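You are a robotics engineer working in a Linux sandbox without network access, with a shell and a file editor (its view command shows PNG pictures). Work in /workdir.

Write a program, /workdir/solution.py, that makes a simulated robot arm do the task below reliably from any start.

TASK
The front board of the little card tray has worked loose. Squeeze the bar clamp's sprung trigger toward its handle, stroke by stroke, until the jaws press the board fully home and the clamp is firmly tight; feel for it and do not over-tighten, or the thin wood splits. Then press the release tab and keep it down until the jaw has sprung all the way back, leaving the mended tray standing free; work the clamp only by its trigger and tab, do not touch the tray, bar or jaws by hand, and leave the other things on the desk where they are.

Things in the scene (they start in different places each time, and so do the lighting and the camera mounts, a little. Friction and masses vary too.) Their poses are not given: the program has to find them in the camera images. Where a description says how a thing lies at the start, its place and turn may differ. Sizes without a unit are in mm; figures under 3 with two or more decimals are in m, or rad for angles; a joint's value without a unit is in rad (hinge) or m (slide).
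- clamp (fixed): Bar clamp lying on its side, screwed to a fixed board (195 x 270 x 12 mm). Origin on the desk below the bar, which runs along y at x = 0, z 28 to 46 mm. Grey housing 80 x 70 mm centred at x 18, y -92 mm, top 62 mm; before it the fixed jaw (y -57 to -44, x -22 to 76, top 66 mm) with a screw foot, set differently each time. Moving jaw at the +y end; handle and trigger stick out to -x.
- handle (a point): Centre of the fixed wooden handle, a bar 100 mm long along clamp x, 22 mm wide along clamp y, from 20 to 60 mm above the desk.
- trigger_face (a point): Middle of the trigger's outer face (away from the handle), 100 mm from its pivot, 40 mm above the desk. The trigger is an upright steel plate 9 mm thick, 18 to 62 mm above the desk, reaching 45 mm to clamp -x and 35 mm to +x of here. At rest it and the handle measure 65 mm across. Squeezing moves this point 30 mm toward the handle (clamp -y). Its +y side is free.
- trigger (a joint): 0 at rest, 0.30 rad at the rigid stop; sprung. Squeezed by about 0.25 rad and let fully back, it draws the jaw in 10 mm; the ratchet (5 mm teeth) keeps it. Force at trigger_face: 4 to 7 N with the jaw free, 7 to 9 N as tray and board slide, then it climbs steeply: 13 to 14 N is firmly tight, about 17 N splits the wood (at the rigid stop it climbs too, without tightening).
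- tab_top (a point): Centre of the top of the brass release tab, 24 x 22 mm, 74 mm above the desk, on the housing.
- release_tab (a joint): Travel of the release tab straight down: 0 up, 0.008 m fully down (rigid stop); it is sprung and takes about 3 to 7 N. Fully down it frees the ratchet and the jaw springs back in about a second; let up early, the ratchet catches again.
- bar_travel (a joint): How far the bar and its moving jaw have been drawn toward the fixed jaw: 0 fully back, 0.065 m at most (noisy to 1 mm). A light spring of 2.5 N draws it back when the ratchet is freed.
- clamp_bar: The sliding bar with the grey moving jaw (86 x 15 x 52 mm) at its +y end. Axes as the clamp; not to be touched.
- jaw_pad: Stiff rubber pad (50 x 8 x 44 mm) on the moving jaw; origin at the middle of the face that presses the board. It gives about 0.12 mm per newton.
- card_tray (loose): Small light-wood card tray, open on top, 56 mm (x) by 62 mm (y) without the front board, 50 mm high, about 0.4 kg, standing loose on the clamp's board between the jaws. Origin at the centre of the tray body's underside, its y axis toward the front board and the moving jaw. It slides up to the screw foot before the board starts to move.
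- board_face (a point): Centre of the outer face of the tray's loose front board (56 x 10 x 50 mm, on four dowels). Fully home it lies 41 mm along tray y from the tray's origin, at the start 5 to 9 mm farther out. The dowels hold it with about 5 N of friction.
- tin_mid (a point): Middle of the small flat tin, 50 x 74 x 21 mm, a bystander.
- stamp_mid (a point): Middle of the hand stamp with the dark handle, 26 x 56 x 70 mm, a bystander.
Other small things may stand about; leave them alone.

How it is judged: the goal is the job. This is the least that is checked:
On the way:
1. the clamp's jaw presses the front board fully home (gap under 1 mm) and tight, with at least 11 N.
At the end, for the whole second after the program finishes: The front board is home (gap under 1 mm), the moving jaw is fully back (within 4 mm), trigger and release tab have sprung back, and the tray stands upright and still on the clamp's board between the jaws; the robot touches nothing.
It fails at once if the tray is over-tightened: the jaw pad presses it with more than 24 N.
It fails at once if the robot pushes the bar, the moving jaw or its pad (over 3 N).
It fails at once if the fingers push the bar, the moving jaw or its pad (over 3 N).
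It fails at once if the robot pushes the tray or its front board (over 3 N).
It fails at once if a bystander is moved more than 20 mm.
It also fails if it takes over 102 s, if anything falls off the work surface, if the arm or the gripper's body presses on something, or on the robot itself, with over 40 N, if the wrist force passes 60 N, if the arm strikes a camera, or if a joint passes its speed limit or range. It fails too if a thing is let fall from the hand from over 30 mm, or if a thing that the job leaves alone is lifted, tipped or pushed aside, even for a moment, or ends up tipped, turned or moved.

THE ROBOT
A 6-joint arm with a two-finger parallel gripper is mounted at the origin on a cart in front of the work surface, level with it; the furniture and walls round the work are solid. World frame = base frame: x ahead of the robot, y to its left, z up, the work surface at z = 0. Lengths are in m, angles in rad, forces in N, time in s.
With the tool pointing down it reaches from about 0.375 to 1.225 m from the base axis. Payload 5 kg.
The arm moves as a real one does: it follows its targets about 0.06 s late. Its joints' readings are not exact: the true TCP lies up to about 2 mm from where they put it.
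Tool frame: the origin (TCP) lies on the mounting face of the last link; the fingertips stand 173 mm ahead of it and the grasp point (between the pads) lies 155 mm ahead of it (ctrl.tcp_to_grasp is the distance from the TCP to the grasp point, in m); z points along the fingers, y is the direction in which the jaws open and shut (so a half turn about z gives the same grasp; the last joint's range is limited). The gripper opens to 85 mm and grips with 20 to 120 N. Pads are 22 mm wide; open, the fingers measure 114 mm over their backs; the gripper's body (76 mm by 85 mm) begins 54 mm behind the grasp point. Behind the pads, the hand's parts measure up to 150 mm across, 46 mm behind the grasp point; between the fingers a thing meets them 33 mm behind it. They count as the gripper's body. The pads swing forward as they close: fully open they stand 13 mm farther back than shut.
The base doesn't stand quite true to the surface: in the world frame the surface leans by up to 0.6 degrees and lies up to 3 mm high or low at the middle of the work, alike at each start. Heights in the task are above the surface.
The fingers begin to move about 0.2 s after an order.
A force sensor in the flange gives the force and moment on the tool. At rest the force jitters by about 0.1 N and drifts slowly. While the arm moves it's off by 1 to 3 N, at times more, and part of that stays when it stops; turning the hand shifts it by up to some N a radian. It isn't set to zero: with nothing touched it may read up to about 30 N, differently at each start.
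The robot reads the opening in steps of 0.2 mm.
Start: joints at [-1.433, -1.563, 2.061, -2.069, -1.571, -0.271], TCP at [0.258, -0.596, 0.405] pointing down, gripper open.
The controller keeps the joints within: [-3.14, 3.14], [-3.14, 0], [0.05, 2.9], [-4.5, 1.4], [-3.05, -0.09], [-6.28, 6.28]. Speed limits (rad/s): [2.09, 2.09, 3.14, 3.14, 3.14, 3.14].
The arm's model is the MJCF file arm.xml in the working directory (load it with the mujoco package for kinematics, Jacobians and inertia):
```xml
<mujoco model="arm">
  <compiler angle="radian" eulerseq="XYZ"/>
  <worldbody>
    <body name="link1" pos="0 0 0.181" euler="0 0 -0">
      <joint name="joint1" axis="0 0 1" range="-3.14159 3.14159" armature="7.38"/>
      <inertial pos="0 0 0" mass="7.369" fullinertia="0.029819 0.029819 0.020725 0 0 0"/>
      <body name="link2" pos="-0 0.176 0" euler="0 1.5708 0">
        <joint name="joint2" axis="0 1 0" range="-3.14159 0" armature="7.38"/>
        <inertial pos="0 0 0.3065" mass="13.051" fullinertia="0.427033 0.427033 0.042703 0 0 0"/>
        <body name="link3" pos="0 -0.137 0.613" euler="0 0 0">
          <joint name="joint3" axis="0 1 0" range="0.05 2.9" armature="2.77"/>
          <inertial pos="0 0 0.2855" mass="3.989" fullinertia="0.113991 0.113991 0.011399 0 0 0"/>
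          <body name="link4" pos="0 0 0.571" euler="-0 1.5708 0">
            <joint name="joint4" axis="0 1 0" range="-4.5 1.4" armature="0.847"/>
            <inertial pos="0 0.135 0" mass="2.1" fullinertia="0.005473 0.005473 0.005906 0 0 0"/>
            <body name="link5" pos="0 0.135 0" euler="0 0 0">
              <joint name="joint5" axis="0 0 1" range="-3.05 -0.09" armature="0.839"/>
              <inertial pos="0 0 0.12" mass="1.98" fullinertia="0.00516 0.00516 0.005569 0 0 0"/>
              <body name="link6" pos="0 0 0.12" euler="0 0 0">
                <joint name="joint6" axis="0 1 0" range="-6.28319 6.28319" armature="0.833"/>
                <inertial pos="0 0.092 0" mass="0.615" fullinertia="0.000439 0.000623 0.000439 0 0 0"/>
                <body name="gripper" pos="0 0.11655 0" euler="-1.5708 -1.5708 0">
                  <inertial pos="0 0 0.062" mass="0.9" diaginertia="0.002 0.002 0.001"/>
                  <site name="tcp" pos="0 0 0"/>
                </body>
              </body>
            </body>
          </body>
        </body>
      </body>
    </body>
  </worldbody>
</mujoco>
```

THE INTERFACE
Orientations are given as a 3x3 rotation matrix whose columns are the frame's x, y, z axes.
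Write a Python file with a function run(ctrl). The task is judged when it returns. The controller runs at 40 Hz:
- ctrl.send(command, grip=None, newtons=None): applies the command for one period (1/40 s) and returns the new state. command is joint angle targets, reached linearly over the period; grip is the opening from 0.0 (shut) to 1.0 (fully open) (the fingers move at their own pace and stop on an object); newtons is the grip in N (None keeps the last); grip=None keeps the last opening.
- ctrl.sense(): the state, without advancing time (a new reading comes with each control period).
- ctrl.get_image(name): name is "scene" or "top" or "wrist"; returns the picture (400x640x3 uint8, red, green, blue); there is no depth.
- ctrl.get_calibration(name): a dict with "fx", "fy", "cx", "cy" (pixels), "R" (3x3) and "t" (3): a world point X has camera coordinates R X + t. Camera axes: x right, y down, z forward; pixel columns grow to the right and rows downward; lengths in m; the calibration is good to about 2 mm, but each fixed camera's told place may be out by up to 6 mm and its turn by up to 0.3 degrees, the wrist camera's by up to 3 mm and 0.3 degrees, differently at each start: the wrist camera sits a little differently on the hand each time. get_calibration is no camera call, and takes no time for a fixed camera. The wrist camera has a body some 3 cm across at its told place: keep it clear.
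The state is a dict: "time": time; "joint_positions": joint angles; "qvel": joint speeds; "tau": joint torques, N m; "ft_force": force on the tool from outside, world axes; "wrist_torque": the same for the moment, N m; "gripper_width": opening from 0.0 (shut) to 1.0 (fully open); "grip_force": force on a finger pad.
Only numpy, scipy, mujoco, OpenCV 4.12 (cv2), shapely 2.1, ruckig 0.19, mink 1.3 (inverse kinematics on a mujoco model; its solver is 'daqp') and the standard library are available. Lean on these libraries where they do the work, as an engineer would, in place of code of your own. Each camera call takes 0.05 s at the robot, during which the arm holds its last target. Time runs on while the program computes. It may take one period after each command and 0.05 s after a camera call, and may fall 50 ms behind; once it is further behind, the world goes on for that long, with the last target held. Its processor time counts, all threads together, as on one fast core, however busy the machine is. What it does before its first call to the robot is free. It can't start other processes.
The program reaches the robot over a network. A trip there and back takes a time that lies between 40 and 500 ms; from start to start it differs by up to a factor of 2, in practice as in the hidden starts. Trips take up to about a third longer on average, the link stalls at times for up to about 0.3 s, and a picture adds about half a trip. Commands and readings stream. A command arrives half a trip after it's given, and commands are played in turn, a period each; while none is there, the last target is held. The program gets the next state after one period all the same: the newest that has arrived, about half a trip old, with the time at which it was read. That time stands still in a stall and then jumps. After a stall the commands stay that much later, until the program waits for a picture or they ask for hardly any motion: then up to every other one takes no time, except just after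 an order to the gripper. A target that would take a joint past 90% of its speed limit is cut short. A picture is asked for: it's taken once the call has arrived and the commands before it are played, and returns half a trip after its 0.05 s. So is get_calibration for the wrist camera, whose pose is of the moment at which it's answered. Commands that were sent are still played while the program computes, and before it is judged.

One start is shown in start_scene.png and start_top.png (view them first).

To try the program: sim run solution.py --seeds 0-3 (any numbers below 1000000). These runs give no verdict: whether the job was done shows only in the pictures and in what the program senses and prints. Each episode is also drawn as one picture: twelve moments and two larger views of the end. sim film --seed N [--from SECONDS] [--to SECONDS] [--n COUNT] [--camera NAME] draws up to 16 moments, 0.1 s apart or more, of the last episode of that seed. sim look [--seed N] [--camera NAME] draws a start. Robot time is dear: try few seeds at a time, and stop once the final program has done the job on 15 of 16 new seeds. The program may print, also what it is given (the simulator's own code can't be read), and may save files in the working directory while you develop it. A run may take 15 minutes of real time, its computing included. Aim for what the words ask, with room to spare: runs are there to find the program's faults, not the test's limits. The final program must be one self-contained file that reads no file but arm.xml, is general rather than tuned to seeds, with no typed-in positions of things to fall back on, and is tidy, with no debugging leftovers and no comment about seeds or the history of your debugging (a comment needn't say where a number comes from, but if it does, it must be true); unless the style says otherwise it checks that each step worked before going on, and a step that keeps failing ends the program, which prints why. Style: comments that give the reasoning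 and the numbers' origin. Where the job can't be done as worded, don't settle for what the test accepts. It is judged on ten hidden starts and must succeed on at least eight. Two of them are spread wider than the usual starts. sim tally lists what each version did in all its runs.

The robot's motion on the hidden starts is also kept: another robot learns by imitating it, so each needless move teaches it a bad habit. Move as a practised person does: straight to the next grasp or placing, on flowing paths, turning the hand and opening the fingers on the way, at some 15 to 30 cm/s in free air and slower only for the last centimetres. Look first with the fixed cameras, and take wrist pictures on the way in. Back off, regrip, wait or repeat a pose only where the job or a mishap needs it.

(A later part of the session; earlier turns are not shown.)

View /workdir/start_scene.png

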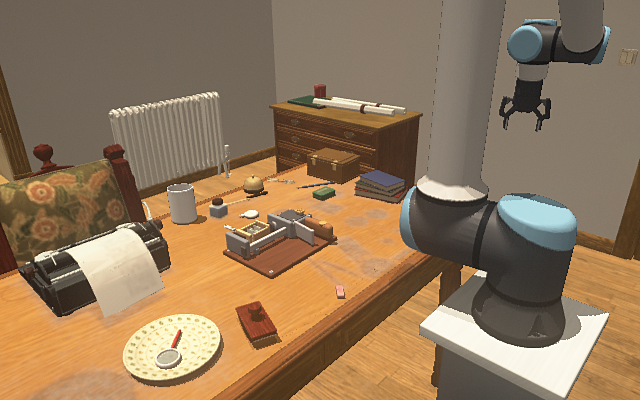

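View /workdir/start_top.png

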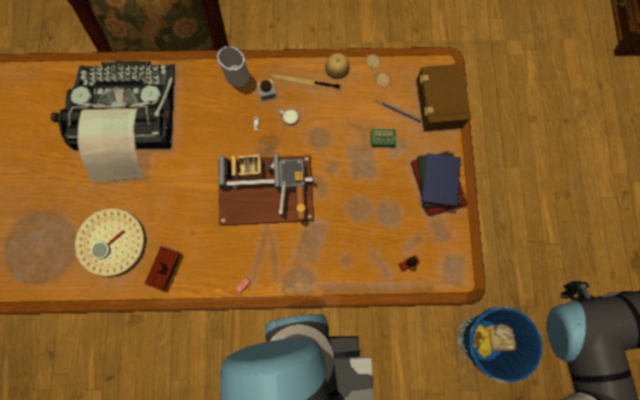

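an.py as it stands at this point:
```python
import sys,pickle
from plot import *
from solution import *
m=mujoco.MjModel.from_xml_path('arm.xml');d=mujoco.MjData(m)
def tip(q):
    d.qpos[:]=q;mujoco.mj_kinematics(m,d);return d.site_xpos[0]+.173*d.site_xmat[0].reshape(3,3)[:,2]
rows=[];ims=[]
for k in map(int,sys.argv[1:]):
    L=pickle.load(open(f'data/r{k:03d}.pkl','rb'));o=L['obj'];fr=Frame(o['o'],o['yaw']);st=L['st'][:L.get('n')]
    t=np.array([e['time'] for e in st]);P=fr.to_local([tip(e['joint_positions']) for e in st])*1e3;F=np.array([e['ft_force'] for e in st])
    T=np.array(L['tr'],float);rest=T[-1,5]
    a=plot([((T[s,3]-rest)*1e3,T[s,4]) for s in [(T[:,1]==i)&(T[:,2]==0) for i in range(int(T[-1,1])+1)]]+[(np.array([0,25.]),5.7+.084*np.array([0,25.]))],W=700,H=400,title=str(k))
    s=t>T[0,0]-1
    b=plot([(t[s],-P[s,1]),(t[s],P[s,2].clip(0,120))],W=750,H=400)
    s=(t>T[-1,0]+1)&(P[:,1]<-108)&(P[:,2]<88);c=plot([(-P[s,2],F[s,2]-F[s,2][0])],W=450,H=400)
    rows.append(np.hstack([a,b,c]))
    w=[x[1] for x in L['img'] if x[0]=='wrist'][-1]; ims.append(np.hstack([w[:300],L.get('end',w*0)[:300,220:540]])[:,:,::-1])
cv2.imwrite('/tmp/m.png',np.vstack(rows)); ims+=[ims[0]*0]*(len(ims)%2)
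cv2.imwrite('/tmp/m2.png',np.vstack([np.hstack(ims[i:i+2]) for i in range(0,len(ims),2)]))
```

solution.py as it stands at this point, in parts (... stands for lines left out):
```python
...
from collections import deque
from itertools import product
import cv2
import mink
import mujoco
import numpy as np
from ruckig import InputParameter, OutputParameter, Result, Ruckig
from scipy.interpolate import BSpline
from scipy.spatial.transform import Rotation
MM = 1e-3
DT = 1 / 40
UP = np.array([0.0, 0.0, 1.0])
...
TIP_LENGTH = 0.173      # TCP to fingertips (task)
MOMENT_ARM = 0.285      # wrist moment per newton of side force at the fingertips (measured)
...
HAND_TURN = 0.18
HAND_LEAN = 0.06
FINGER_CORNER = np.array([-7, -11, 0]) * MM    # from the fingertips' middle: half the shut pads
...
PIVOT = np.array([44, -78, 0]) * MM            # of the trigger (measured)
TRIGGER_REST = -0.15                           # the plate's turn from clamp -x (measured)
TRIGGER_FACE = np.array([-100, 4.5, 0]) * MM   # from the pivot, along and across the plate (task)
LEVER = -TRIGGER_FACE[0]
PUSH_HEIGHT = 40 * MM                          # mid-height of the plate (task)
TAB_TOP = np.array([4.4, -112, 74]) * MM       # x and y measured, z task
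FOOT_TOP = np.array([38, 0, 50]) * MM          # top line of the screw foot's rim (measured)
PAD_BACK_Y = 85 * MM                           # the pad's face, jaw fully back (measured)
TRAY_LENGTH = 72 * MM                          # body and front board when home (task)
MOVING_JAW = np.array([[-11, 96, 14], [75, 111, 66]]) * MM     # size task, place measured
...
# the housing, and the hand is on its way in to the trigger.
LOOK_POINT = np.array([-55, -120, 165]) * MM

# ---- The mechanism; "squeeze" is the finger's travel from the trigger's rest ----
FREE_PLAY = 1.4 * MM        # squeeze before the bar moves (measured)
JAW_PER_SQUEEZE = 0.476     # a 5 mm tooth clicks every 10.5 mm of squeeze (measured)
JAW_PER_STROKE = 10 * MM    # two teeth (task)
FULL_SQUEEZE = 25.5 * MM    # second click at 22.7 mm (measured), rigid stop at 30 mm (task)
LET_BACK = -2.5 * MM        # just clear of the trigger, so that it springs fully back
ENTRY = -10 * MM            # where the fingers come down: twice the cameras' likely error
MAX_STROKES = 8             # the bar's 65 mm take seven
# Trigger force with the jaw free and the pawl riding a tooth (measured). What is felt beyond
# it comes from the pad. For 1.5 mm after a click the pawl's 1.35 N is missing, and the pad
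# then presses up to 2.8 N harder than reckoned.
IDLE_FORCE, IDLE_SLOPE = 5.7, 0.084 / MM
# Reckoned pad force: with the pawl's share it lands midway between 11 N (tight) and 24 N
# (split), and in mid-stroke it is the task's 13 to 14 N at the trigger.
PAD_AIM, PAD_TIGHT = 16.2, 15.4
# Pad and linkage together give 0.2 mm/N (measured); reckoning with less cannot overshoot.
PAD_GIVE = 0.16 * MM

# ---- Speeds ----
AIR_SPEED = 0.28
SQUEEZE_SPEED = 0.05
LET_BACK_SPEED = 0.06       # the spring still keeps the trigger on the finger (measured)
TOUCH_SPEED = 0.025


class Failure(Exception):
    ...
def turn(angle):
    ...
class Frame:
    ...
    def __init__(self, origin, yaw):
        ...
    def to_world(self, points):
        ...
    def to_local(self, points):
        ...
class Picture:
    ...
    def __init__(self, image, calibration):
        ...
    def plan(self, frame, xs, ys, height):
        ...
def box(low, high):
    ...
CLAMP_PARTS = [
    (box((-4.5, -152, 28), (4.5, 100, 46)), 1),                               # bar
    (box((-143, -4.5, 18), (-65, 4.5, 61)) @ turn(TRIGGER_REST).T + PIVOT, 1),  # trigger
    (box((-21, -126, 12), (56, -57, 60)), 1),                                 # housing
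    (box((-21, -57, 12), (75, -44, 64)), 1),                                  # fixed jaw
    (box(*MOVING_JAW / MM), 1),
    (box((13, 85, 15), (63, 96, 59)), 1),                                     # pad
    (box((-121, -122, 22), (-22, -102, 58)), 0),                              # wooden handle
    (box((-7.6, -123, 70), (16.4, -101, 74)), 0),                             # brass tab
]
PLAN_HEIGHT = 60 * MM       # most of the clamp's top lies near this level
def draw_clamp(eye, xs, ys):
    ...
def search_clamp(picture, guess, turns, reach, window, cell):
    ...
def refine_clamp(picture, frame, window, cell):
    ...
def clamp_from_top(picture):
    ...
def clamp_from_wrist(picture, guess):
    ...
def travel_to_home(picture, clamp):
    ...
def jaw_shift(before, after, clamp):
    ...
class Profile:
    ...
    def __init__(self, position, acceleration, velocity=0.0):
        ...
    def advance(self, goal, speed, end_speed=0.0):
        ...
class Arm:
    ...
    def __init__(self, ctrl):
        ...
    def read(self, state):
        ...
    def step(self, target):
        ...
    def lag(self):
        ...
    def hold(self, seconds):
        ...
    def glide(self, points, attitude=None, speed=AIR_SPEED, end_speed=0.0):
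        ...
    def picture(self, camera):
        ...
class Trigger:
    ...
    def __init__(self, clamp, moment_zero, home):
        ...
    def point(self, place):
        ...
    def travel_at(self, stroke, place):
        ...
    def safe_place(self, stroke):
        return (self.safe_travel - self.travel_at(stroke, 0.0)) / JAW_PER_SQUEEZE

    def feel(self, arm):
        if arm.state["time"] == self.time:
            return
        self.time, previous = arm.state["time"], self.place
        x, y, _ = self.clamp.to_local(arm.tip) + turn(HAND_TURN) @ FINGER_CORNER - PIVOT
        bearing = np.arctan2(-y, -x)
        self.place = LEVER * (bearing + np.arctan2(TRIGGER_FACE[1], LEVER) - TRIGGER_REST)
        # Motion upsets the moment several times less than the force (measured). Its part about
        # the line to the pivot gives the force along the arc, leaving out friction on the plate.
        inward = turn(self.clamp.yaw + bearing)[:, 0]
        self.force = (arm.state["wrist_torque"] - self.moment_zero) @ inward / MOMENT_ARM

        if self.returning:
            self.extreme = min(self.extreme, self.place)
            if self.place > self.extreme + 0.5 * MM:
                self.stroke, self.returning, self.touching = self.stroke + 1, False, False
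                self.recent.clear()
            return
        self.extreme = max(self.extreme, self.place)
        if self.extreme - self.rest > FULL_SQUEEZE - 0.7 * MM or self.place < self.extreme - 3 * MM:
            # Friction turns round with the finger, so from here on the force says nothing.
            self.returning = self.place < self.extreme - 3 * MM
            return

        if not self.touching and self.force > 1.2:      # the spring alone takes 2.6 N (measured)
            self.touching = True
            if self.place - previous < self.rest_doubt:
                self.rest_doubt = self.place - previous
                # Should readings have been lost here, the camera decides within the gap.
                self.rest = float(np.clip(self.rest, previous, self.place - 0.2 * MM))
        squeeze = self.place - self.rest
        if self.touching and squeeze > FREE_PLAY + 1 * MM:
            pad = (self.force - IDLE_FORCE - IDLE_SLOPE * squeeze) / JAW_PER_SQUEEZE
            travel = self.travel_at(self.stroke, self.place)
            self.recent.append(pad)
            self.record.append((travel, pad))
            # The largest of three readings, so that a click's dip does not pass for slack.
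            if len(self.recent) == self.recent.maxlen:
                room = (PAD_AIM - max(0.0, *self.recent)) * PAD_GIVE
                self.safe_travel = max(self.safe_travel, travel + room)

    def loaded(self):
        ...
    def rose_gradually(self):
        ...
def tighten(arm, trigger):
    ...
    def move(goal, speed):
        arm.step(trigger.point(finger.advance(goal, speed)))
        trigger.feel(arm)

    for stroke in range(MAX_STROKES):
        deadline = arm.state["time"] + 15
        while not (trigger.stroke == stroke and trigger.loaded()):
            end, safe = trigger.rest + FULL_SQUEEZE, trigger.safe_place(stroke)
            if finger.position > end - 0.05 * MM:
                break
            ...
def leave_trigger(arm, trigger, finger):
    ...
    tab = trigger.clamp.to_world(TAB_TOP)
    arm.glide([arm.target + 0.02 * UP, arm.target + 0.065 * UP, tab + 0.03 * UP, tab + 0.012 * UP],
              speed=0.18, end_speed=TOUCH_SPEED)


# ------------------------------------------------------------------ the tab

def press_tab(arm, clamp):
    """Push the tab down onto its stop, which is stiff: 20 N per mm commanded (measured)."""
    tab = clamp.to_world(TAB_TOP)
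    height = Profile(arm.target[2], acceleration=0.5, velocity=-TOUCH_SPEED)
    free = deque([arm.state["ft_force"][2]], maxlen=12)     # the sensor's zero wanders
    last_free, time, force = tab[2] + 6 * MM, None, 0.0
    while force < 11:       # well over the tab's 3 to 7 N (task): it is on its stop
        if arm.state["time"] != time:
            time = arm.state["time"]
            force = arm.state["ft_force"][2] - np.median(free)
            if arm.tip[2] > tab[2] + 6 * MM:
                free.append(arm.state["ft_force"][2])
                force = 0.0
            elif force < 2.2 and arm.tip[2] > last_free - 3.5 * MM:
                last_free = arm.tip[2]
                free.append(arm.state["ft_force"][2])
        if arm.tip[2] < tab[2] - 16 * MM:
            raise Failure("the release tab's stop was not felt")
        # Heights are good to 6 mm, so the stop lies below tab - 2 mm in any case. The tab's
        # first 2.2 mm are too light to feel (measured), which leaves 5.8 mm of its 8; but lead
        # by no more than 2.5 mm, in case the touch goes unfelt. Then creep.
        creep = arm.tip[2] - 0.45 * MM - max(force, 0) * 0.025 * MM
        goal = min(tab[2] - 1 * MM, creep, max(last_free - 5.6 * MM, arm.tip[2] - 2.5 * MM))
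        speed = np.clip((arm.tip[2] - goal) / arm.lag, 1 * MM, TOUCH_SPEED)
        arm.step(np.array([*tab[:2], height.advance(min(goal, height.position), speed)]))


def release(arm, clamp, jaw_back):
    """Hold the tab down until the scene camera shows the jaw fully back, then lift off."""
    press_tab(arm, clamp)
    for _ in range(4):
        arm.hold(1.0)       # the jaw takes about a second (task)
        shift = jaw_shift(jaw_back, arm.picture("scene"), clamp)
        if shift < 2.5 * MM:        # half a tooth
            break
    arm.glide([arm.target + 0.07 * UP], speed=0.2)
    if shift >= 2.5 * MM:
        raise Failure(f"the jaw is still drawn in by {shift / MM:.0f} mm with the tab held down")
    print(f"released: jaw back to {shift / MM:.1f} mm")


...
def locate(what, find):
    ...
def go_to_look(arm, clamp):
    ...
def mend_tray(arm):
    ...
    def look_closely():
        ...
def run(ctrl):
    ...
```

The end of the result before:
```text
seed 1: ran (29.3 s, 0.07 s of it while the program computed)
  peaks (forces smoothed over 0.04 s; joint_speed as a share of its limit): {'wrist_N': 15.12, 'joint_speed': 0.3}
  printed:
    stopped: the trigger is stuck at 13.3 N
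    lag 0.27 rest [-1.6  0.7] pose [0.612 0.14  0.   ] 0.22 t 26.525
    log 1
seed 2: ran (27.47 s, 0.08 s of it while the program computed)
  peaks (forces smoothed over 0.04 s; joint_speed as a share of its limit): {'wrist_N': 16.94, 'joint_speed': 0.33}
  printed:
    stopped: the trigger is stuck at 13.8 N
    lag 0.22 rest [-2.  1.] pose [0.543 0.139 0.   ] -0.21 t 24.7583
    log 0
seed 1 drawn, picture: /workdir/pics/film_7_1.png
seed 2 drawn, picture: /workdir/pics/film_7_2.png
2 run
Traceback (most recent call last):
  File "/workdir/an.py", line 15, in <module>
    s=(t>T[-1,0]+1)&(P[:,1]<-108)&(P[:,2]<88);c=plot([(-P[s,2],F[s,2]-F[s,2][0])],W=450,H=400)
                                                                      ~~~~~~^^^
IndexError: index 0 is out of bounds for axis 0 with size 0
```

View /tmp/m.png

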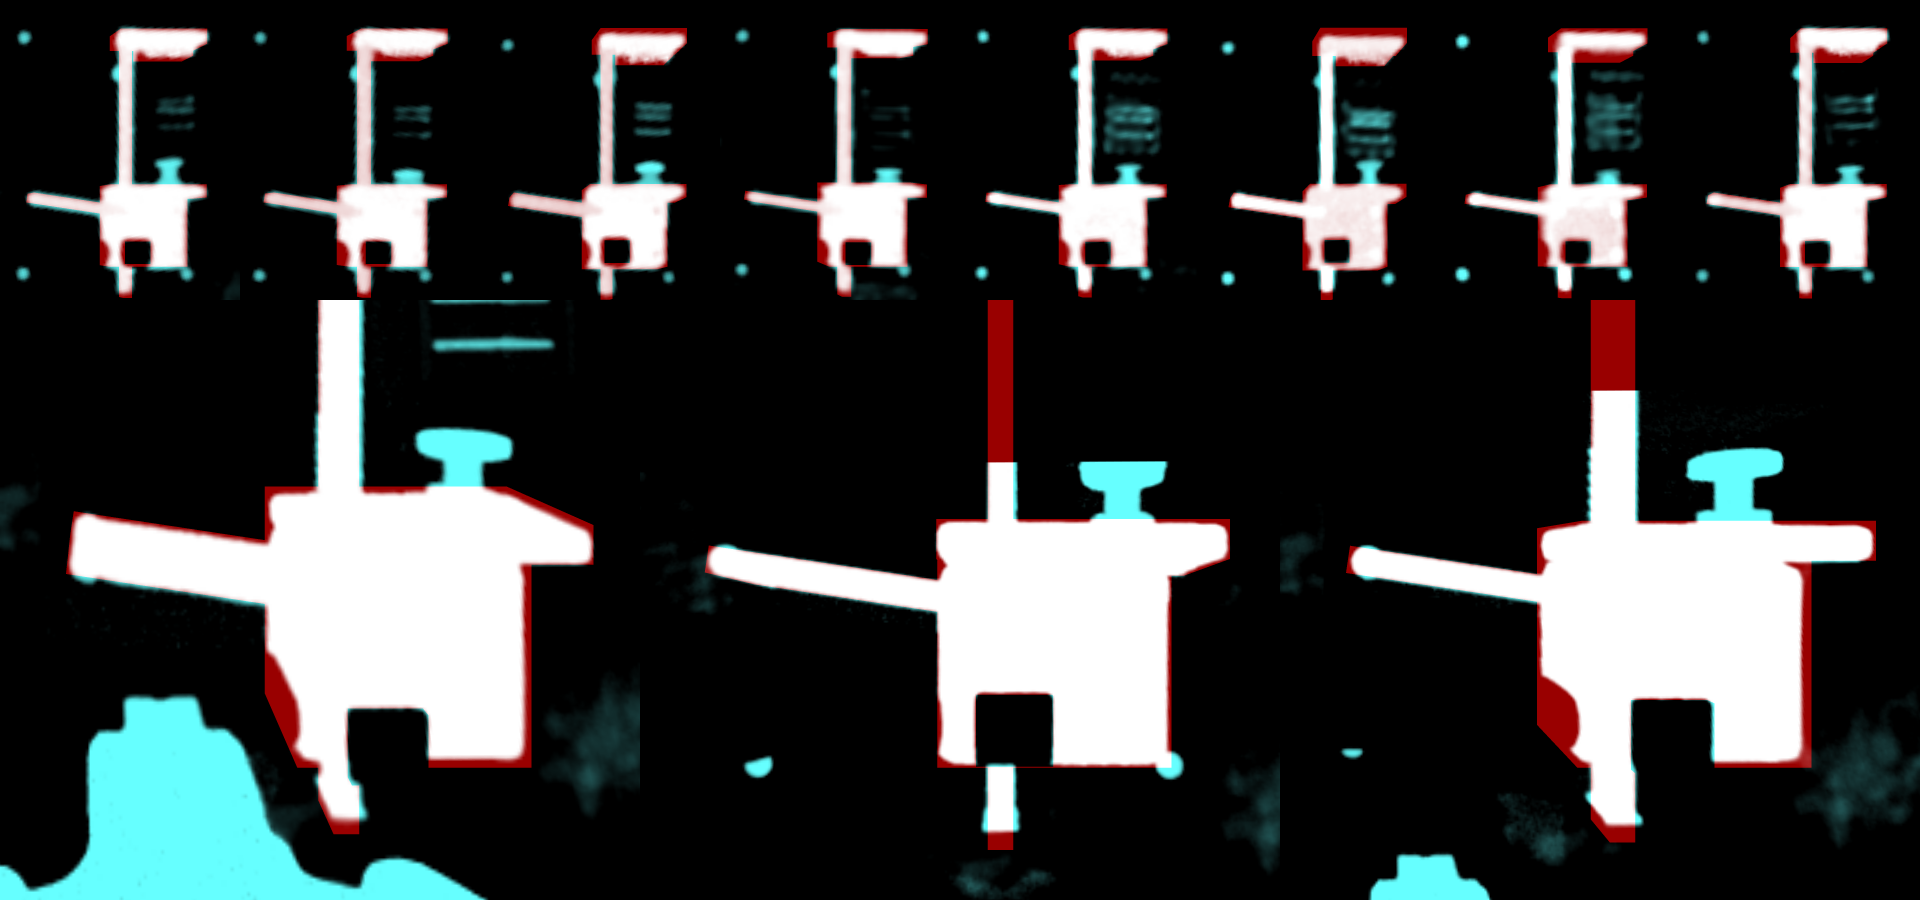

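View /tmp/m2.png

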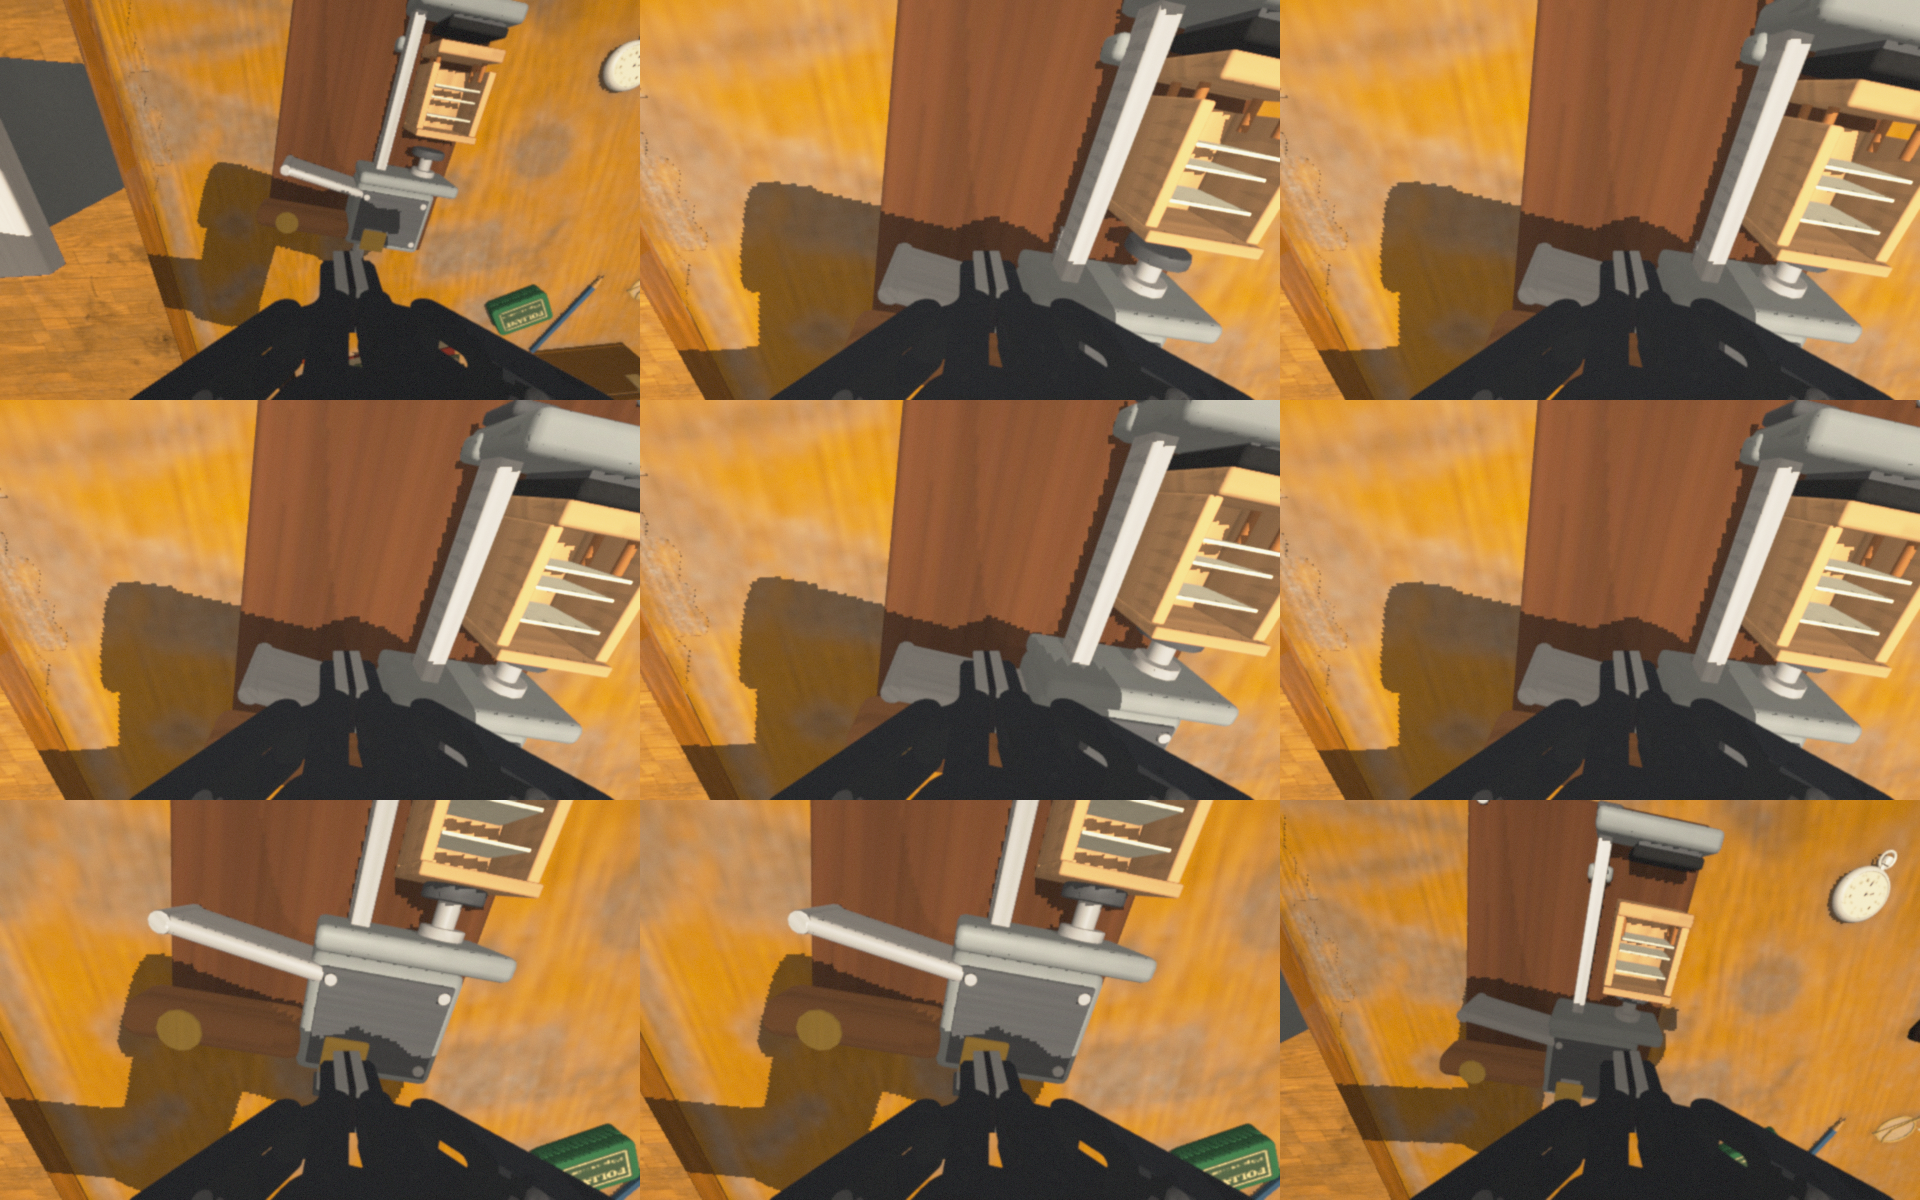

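```bash
cd /workdir; sed -i 's/;c=plot(\[(-P\[s,2\],F\[s,2\]-F\[s,2\]\[0\])\],W=450,H=400)/;c=plot([(-P[s,2],F[s,2]-F[s,2][0])],W=450,H=400) if s.any() else a[:,:450]*0/' an.py
cat >> an.py <<'E'
E
python - <<'E'
s=open('an.py').read()
s=s.replace("    rows.append","    i=np.argmin(abs(t-T[-1,0]));print(k,'give',(fr.to_local(tip(st[i]['q']))*1e3-P[i]).round(2),'rec',o['rec'][-1],'F',T[-1,4])\n    rows.append")
open('an.py','w').write(s)
E
python an.py 0 1
```

View /tmp/m.png

View /tmp/m2.png

```text
0 give [-0.24 -0.65 -0.11] rec (np.float64(0.03682703848155584), np.float64(14.33053481547124)) F 13.843706068909459
1 give [-0.11 -0.79  0.04] rec (np.float64(0.04432049782106426), np.float64(14.014900862543309)) F 13.251133602523131
```

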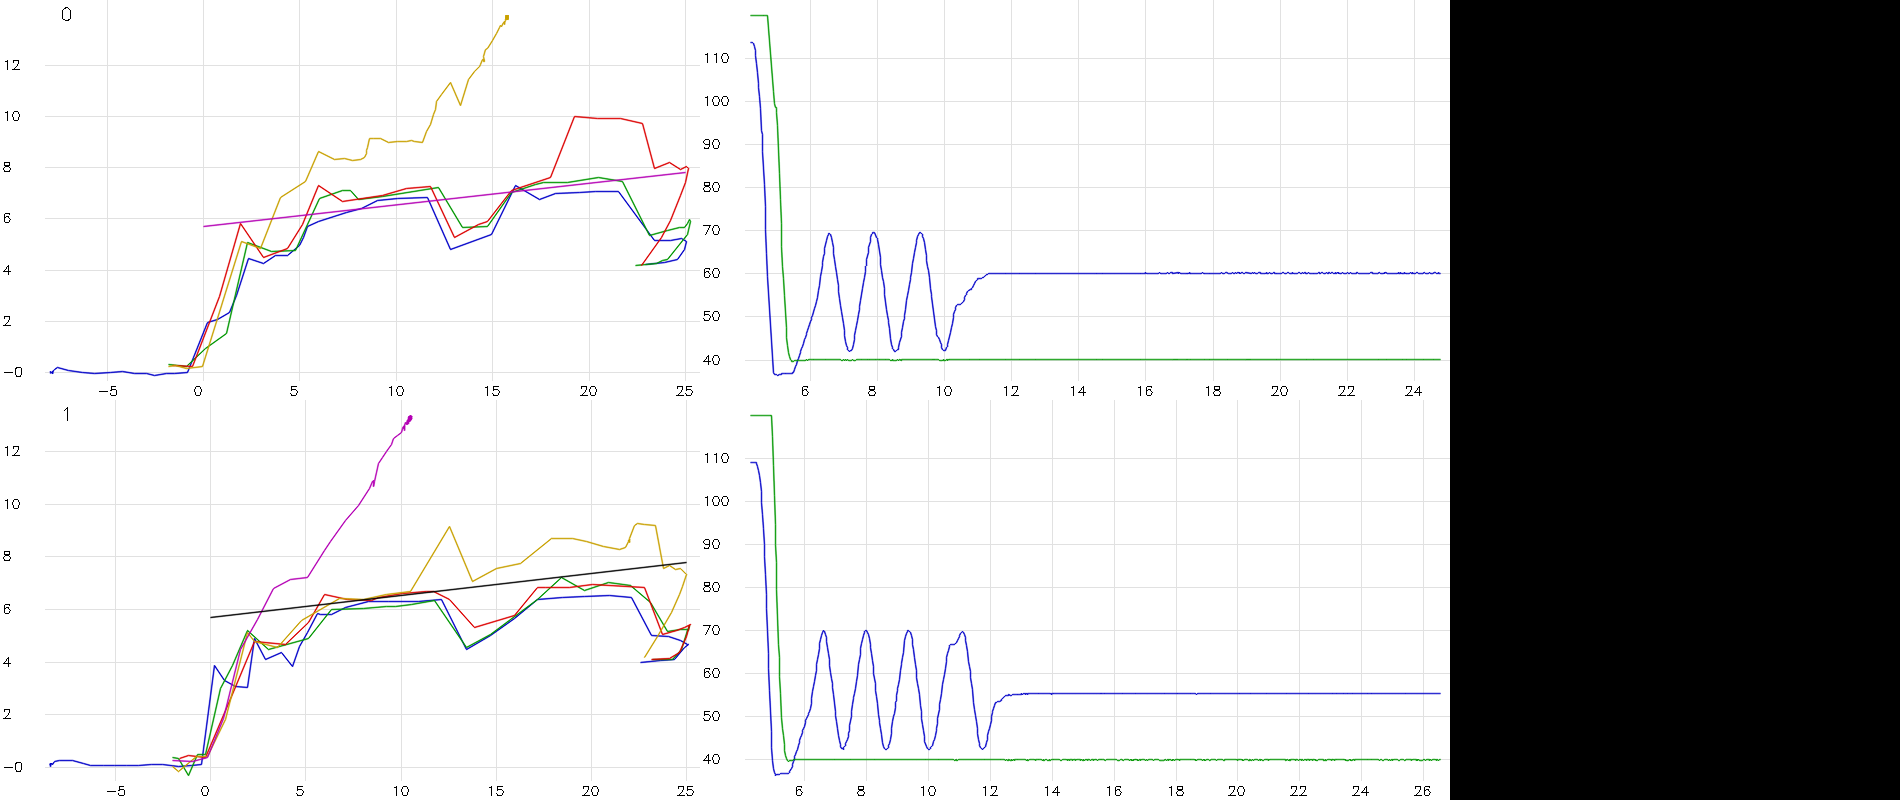

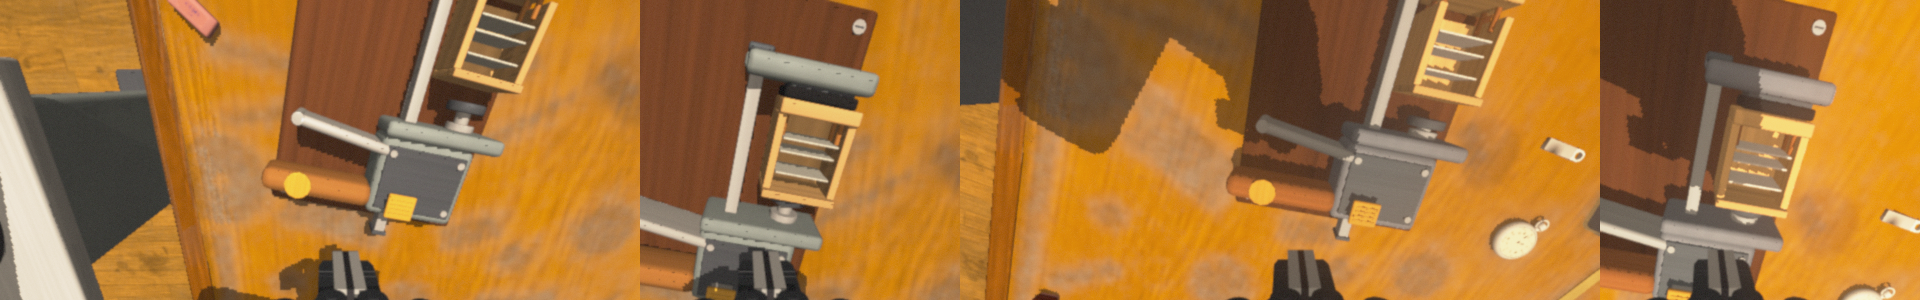

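```bash
cd /workdir; python - <<'E'
s=open('solution.py').read()
def rep(a,b):
    global s
    assert s.count(a)==1,a
    s=s.replace(a,b)
rep("""FULL_SQUEEZE = 25.5 * MM    # second click at 22.7 mm (measured), rigid stop at 30 mm (task)
""","""TAKE_UP = 4 * MM            # by here the trigger has taken the pad's load over from the ratchet
FULL_SQUEEZE = 26.5 * MM    # second click at 23 mm (measured), rigid stop at 30 mm (task)
""")
rep("5.7, 0.084 / MM","5.5, 0.075 / MM")
rep("16.2, 15.4","16.5, 15.2")
rep("""PAD_GIVE = 0.16 * MM
""","""PAD_GIVE = 0.16 * MM
ARM_YIELD = 0.7 * MM        # the finger stays this far behind its command at 14 N (measured)
""")
rep("""        return (self.safe_travel - self.travel_at(stroke, 0.0)) / JAW_PER_SQUEEZE
""","""        return (self.safe_travel - self.travel_at(stroke, 0.0)) / JAW_PER_SQUEEZE + ARM_YIELD

    def spent(self):
        \"\"\"Has this stroke been felt to its end, give or take the arm's yield?\"\"\"
        return self.returning or self.extreme - self.rest > FULL_SQUEEZE - 1 * MM
""")
rep("""        if self.extreme - self.rest > FULL_SQUEEZE - 0.7 * MM or self.place < self.extreme - 3 * MM:
            # Friction turns round with the finger, so from here on the force says nothing.
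            self.returning = self.place < self.extreme - 3 * MM
            return
""","""        self.returning = self.place < self.extreme - 3 * MM
        if self.spent():    # friction turns round with the finger: the force now says nothing
            return
""")
rep("squeeze > FREE_PLAY + 1 * MM","squeeze > TAKE_UP")
rep("""            if finger.position > end - 0.05 * MM:
""","""            if finger.position > end - 0.05 * MM or trigger.stroke == stroke and trigger.spent():
""")
open('solution.py','w').write(s)
E
sed -i 's/5.7+.084/5.5+.075/' an.py
cat solution.py hook.py > dev.py; sim run dev.py --seeds 3-5; python an.py 2 3 4
```

View /tmp/m.png

View /tmp/m2.png

```text
seed 3: ran (21.22 s, 0.08 s of it while the program computed)
  peaks (forces smoothed over 0.04 s; joint_speed as a share of its limit): {'wrist_N': 57.55, 'joint_speed': 0.34}
  printed:
    tight in stroke 5: 13.5 N at the trigger, about 15 N at the pad; jaw drawn in 39.5 mm (by count 43.7), board home at 40.7 mm
    released: jaw back to 0.0 mm
    done: the board is home and the clamp is open
    lag 0.27 rest [-0.4  0.6] pose [ 0.639 -0.009  0.   ] 0.04 t 18.625
    log 3
seed 4: ran (20.71 s, 0.07 s of it while the program computed)
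  peaks (forces smoothed over 0.04 s; joint_speed as a share of its limit): {'wrist_N': 18.15, 'joint_speed': 0.32}
  printed:
    tight in stroke 4: 14.7 N at the trigger, about 16 N at the pad; jaw drawn in 35.5 mm (by count 38.9), board home at 36.5 mm
    released: jaw back to 0.0 mm
    done: the board is home and the clamp is open
    lag 0.27 rest [0.  0.6] pose [ 0.632 -0.012  0.   ] -0.21 t 18.1167
    log 4
seed 5: ran (20.48 s, 0.07 s of it while the program computed)
  peaks (forces smoothed over 0.04 s; joint_speed as a share of its limit): {'wrist_N': 57.43, 'joint_speed': 0.34}
  printed:
    tight in stroke 4: 14.2 N at the trigger, about 17 N at the pad; jaw drawn in 30.5 mm (by count 33.4), board home at 30.2 mm
    released: jaw back to 0.0 mm
    done: the board is home and the clamp is open
    lag 0.28 rest [1.7 0.7] pose [0.529 0.207 0.   ] -0.11 t 17.8917
    log 2
seed 3 drawn, picture: /workdir/pics/film_10_3.png
seed 4 drawn, picture: /workdir/pics/film_10_4.png
seed 5 drawn, picture: /workdir/pics/film_10_5.png
3 run
2 give [ 0.01 -0.68 -0.05] rec (np.float64(0.03338535880586119), np.float64(16.98192717840911)) F 14.221804711795821
3 give [-0.05 -0.82  0.09] rec (np.float64(0.04365403201916264), np.float64(15.369216180479253)) F 13.496487241061901
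4 give [ 0.13 -0.86  0.11] rec (np.float64(0.03889396528214722), np.float64(16.213908691742233)) F 14.724180613237877
```

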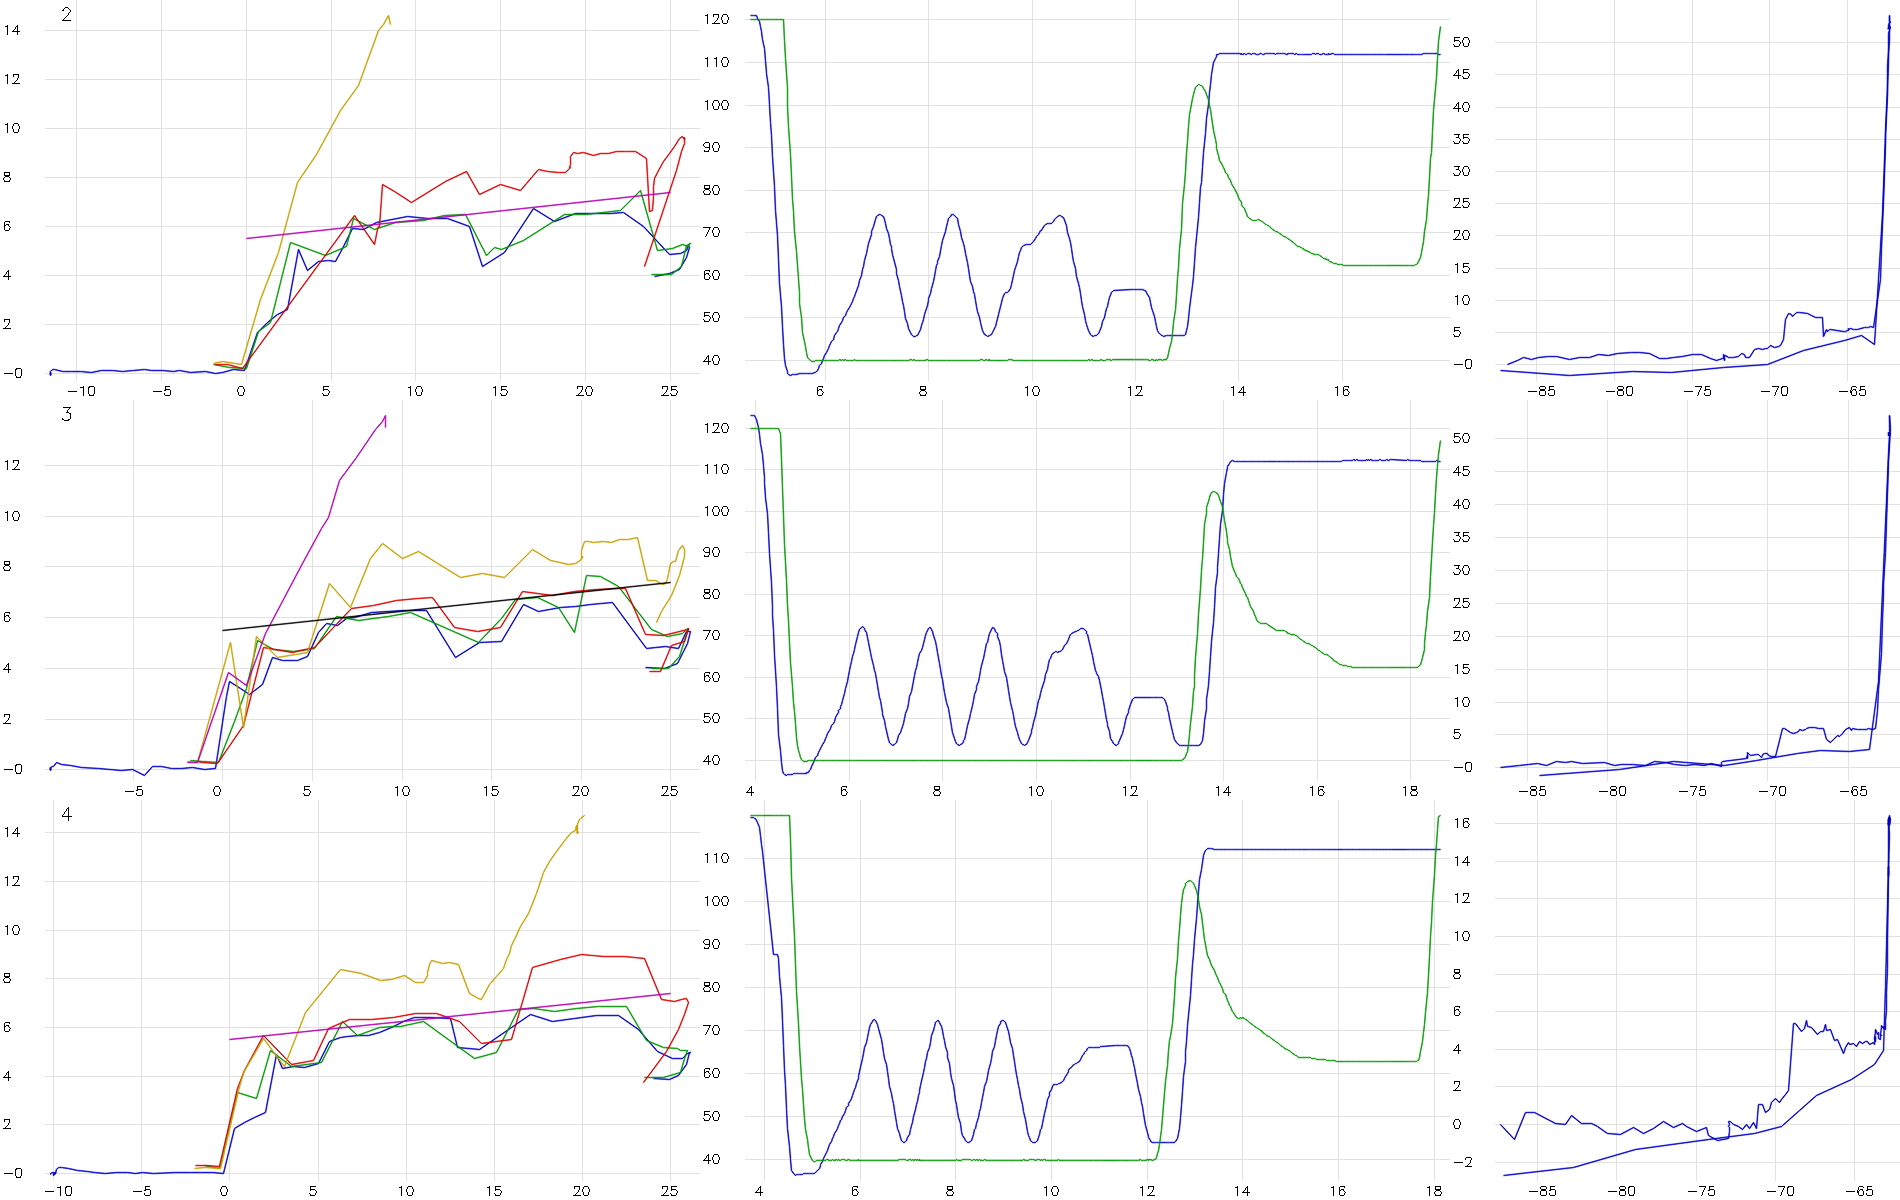

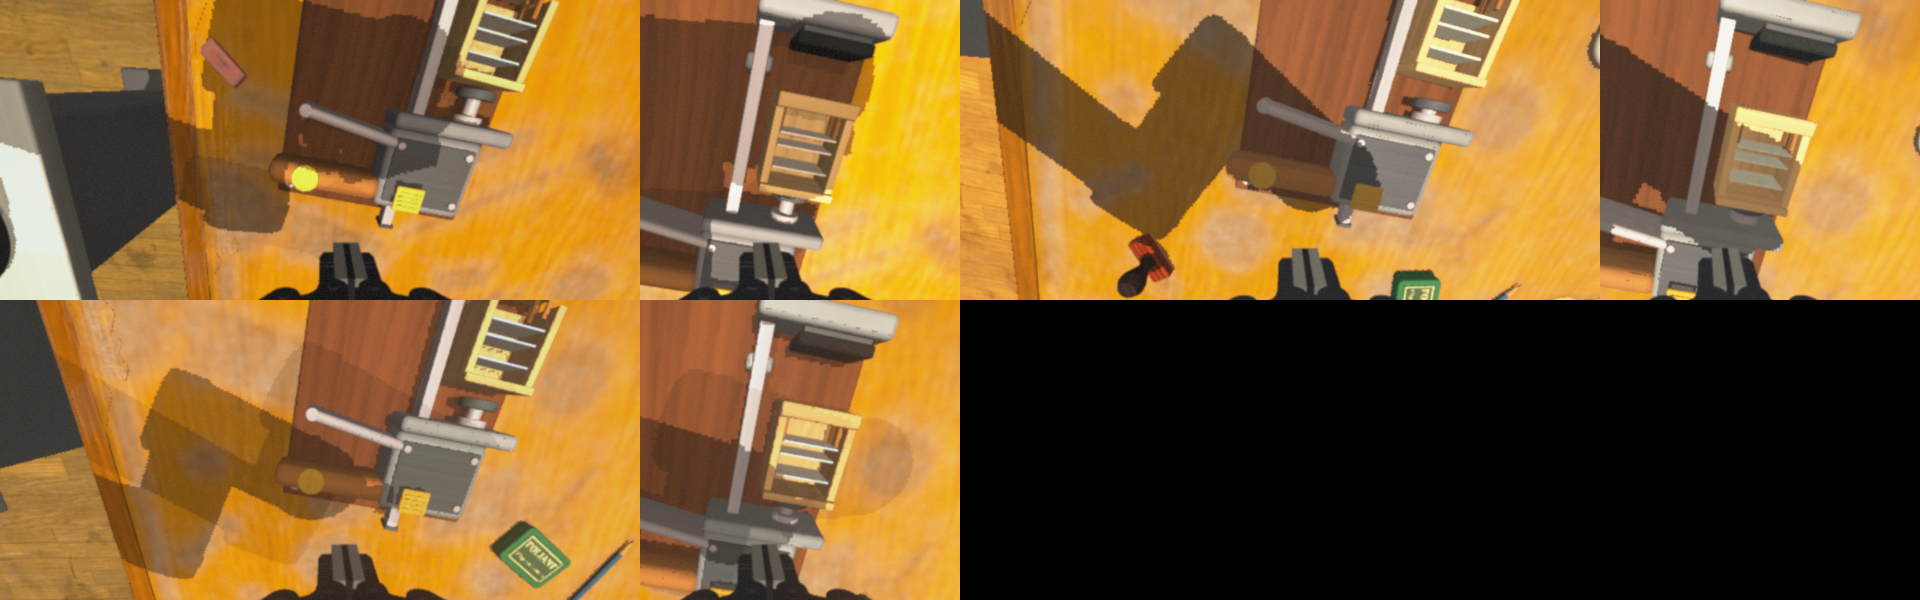

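```bash
cd /workdir; python - <<'E'
s=open('solution.py').read()
a=s.index('def press_tab');b=s.index('def release(')
s=s[:a]+'''def press_tab(arm, clamp):
    """Push the tab down onto its stop, which is stiff: 22 N per mm commanded (measured)."""
    tab = clamp.to_world(TAB_TOP)
    height = Profile(arm.target[2], acceleration=0.5, velocity=-TOUCH_SPEED)
    free = [(arm.tip[2], arm.state["ft_force"][2])]     # (height, reading) before the touch
    touched, force, deadline = False, 0.0, arm.state["time"] + 25
    while force < 11:       # well over the tab's 3 to 7 N (task): it is on its stop
        here, reading = arm.tip[2], arm.state["ft_force"][2]
        if here < tab[2] - 16 * MM or arm.state["time"] > deadline:
            raise Failure("the release tab's stop was not felt")
        # The sensor's zero wanders, so take it from the last stretch of the way down, short of
        # the tab's first 2.2 mm, which take only 1 N (measured).
        before = [zero for z, zero in free if z > free[-1][0] + 2.2 * MM] or [free[0][1]]
        # The desk, the camera and the arm together leave heights good to 6 mm (task).
        force = reading - np.median(before[-12:]) if here < tab[2] + 6 * MM else 0.0
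        touched = touched or force > 2.2
        if not touched:
            free.append((here, reading))
        # The stop lies below tab - 2 mm in any case, and 5.8 mm or more below the last place
        # where nothing was felt. Should the touch go unfelt, a lead of 1.5 mm still limits the
        # push to 35 N. For the rest, creep, leading by little more than the arm yields.
        approach = max(free[-1][0] - 5.6 * MM, here - 1.5 * MM)
        creep = here - 0.45 * MM - max(force, 0) * 0.025 * MM
        goal = min(tab[2] - 2 * MM, approach, creep)
        speed = np.clip((here - goal) / arm.lag, 1 * MM, TOUCH_SPEED)
        arm.step(np.array([*tab[:2], height.advance(min(goal, height.position), speed)]))


'''+s[b:]
open('solution.py','w').write(s)
E
cat > /tmp/j.py <<'E'
import sys;sys.path.insert(0,'.')
from solution import *
import pickle
def js(before,after,clamp,z,xr,yr):
    step, low, high = 0.5 * MM, -10 * MM, 70 * MM
    xs=np.arange(*xr,.5)*MM;ys=np.arange(*yr,.5)*MM
    long_ys = ys[0] - high + step * np.arange(len(ys) + round((high - low) / step))
    sc = cv2.matchTemplate(after.plan(clamp, xs, long_ys, z),before.plan(clamp, xs, ys, z), cv2.TM_CCOEFF_NORMED)
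    return float(round((high - step * int(np.argmax(sc)))*1e3,1)),round(float(sc.max()),2)
o=[]
for k in (2,3,4):
    L=pickle.load(open(f'data/r{k:03d}.pkl','rb'));fr=Frame(L['obj']['o'],L['obj']['yaw'])
    P=[Picture(x[1],x[3]) for x in L['img'] if x[0]=='scene']
    print(L['obj']['rec'][-1][0]*1e3-1.3,[[js(P[0],p,fr,*a) for p in P[1:]] for a in ((.066,(-21,75),(81,136)),(.04,(-30,90),(50,170)))])
    o.append(np.hstack([p.plan(fr,np.arange(-80,130,.5)*MM,np.arange(-20,220,.5)*MM,.066)[::-1] for p in P]))
cv2.imwrite('/tmp/m.png',np.vstack(o)*255)
E
python /tmp/j.py
```

View /tmp/m.png

```text
32.08535880586119 [[(30.5, 0.96), (0.0, 0.99)], [(30.5, 0.91), (0.0, 1.0)]]
42.354032019162645 [[(39.5, 0.93), (0.0, 0.99)], [(41.0, 0.91), (0.0, 0.99)]]
37.593965282147224 [[(35.5, 0.95), (0.0, 0.99)], [(36.5, 0.94), (0.0, 1.0)]]
[ WARN:0@0.547] global loadsave.cpp:1063 imwrite_ Unsupported depth image for selected encoder is fallbacked to CV_8U.
```

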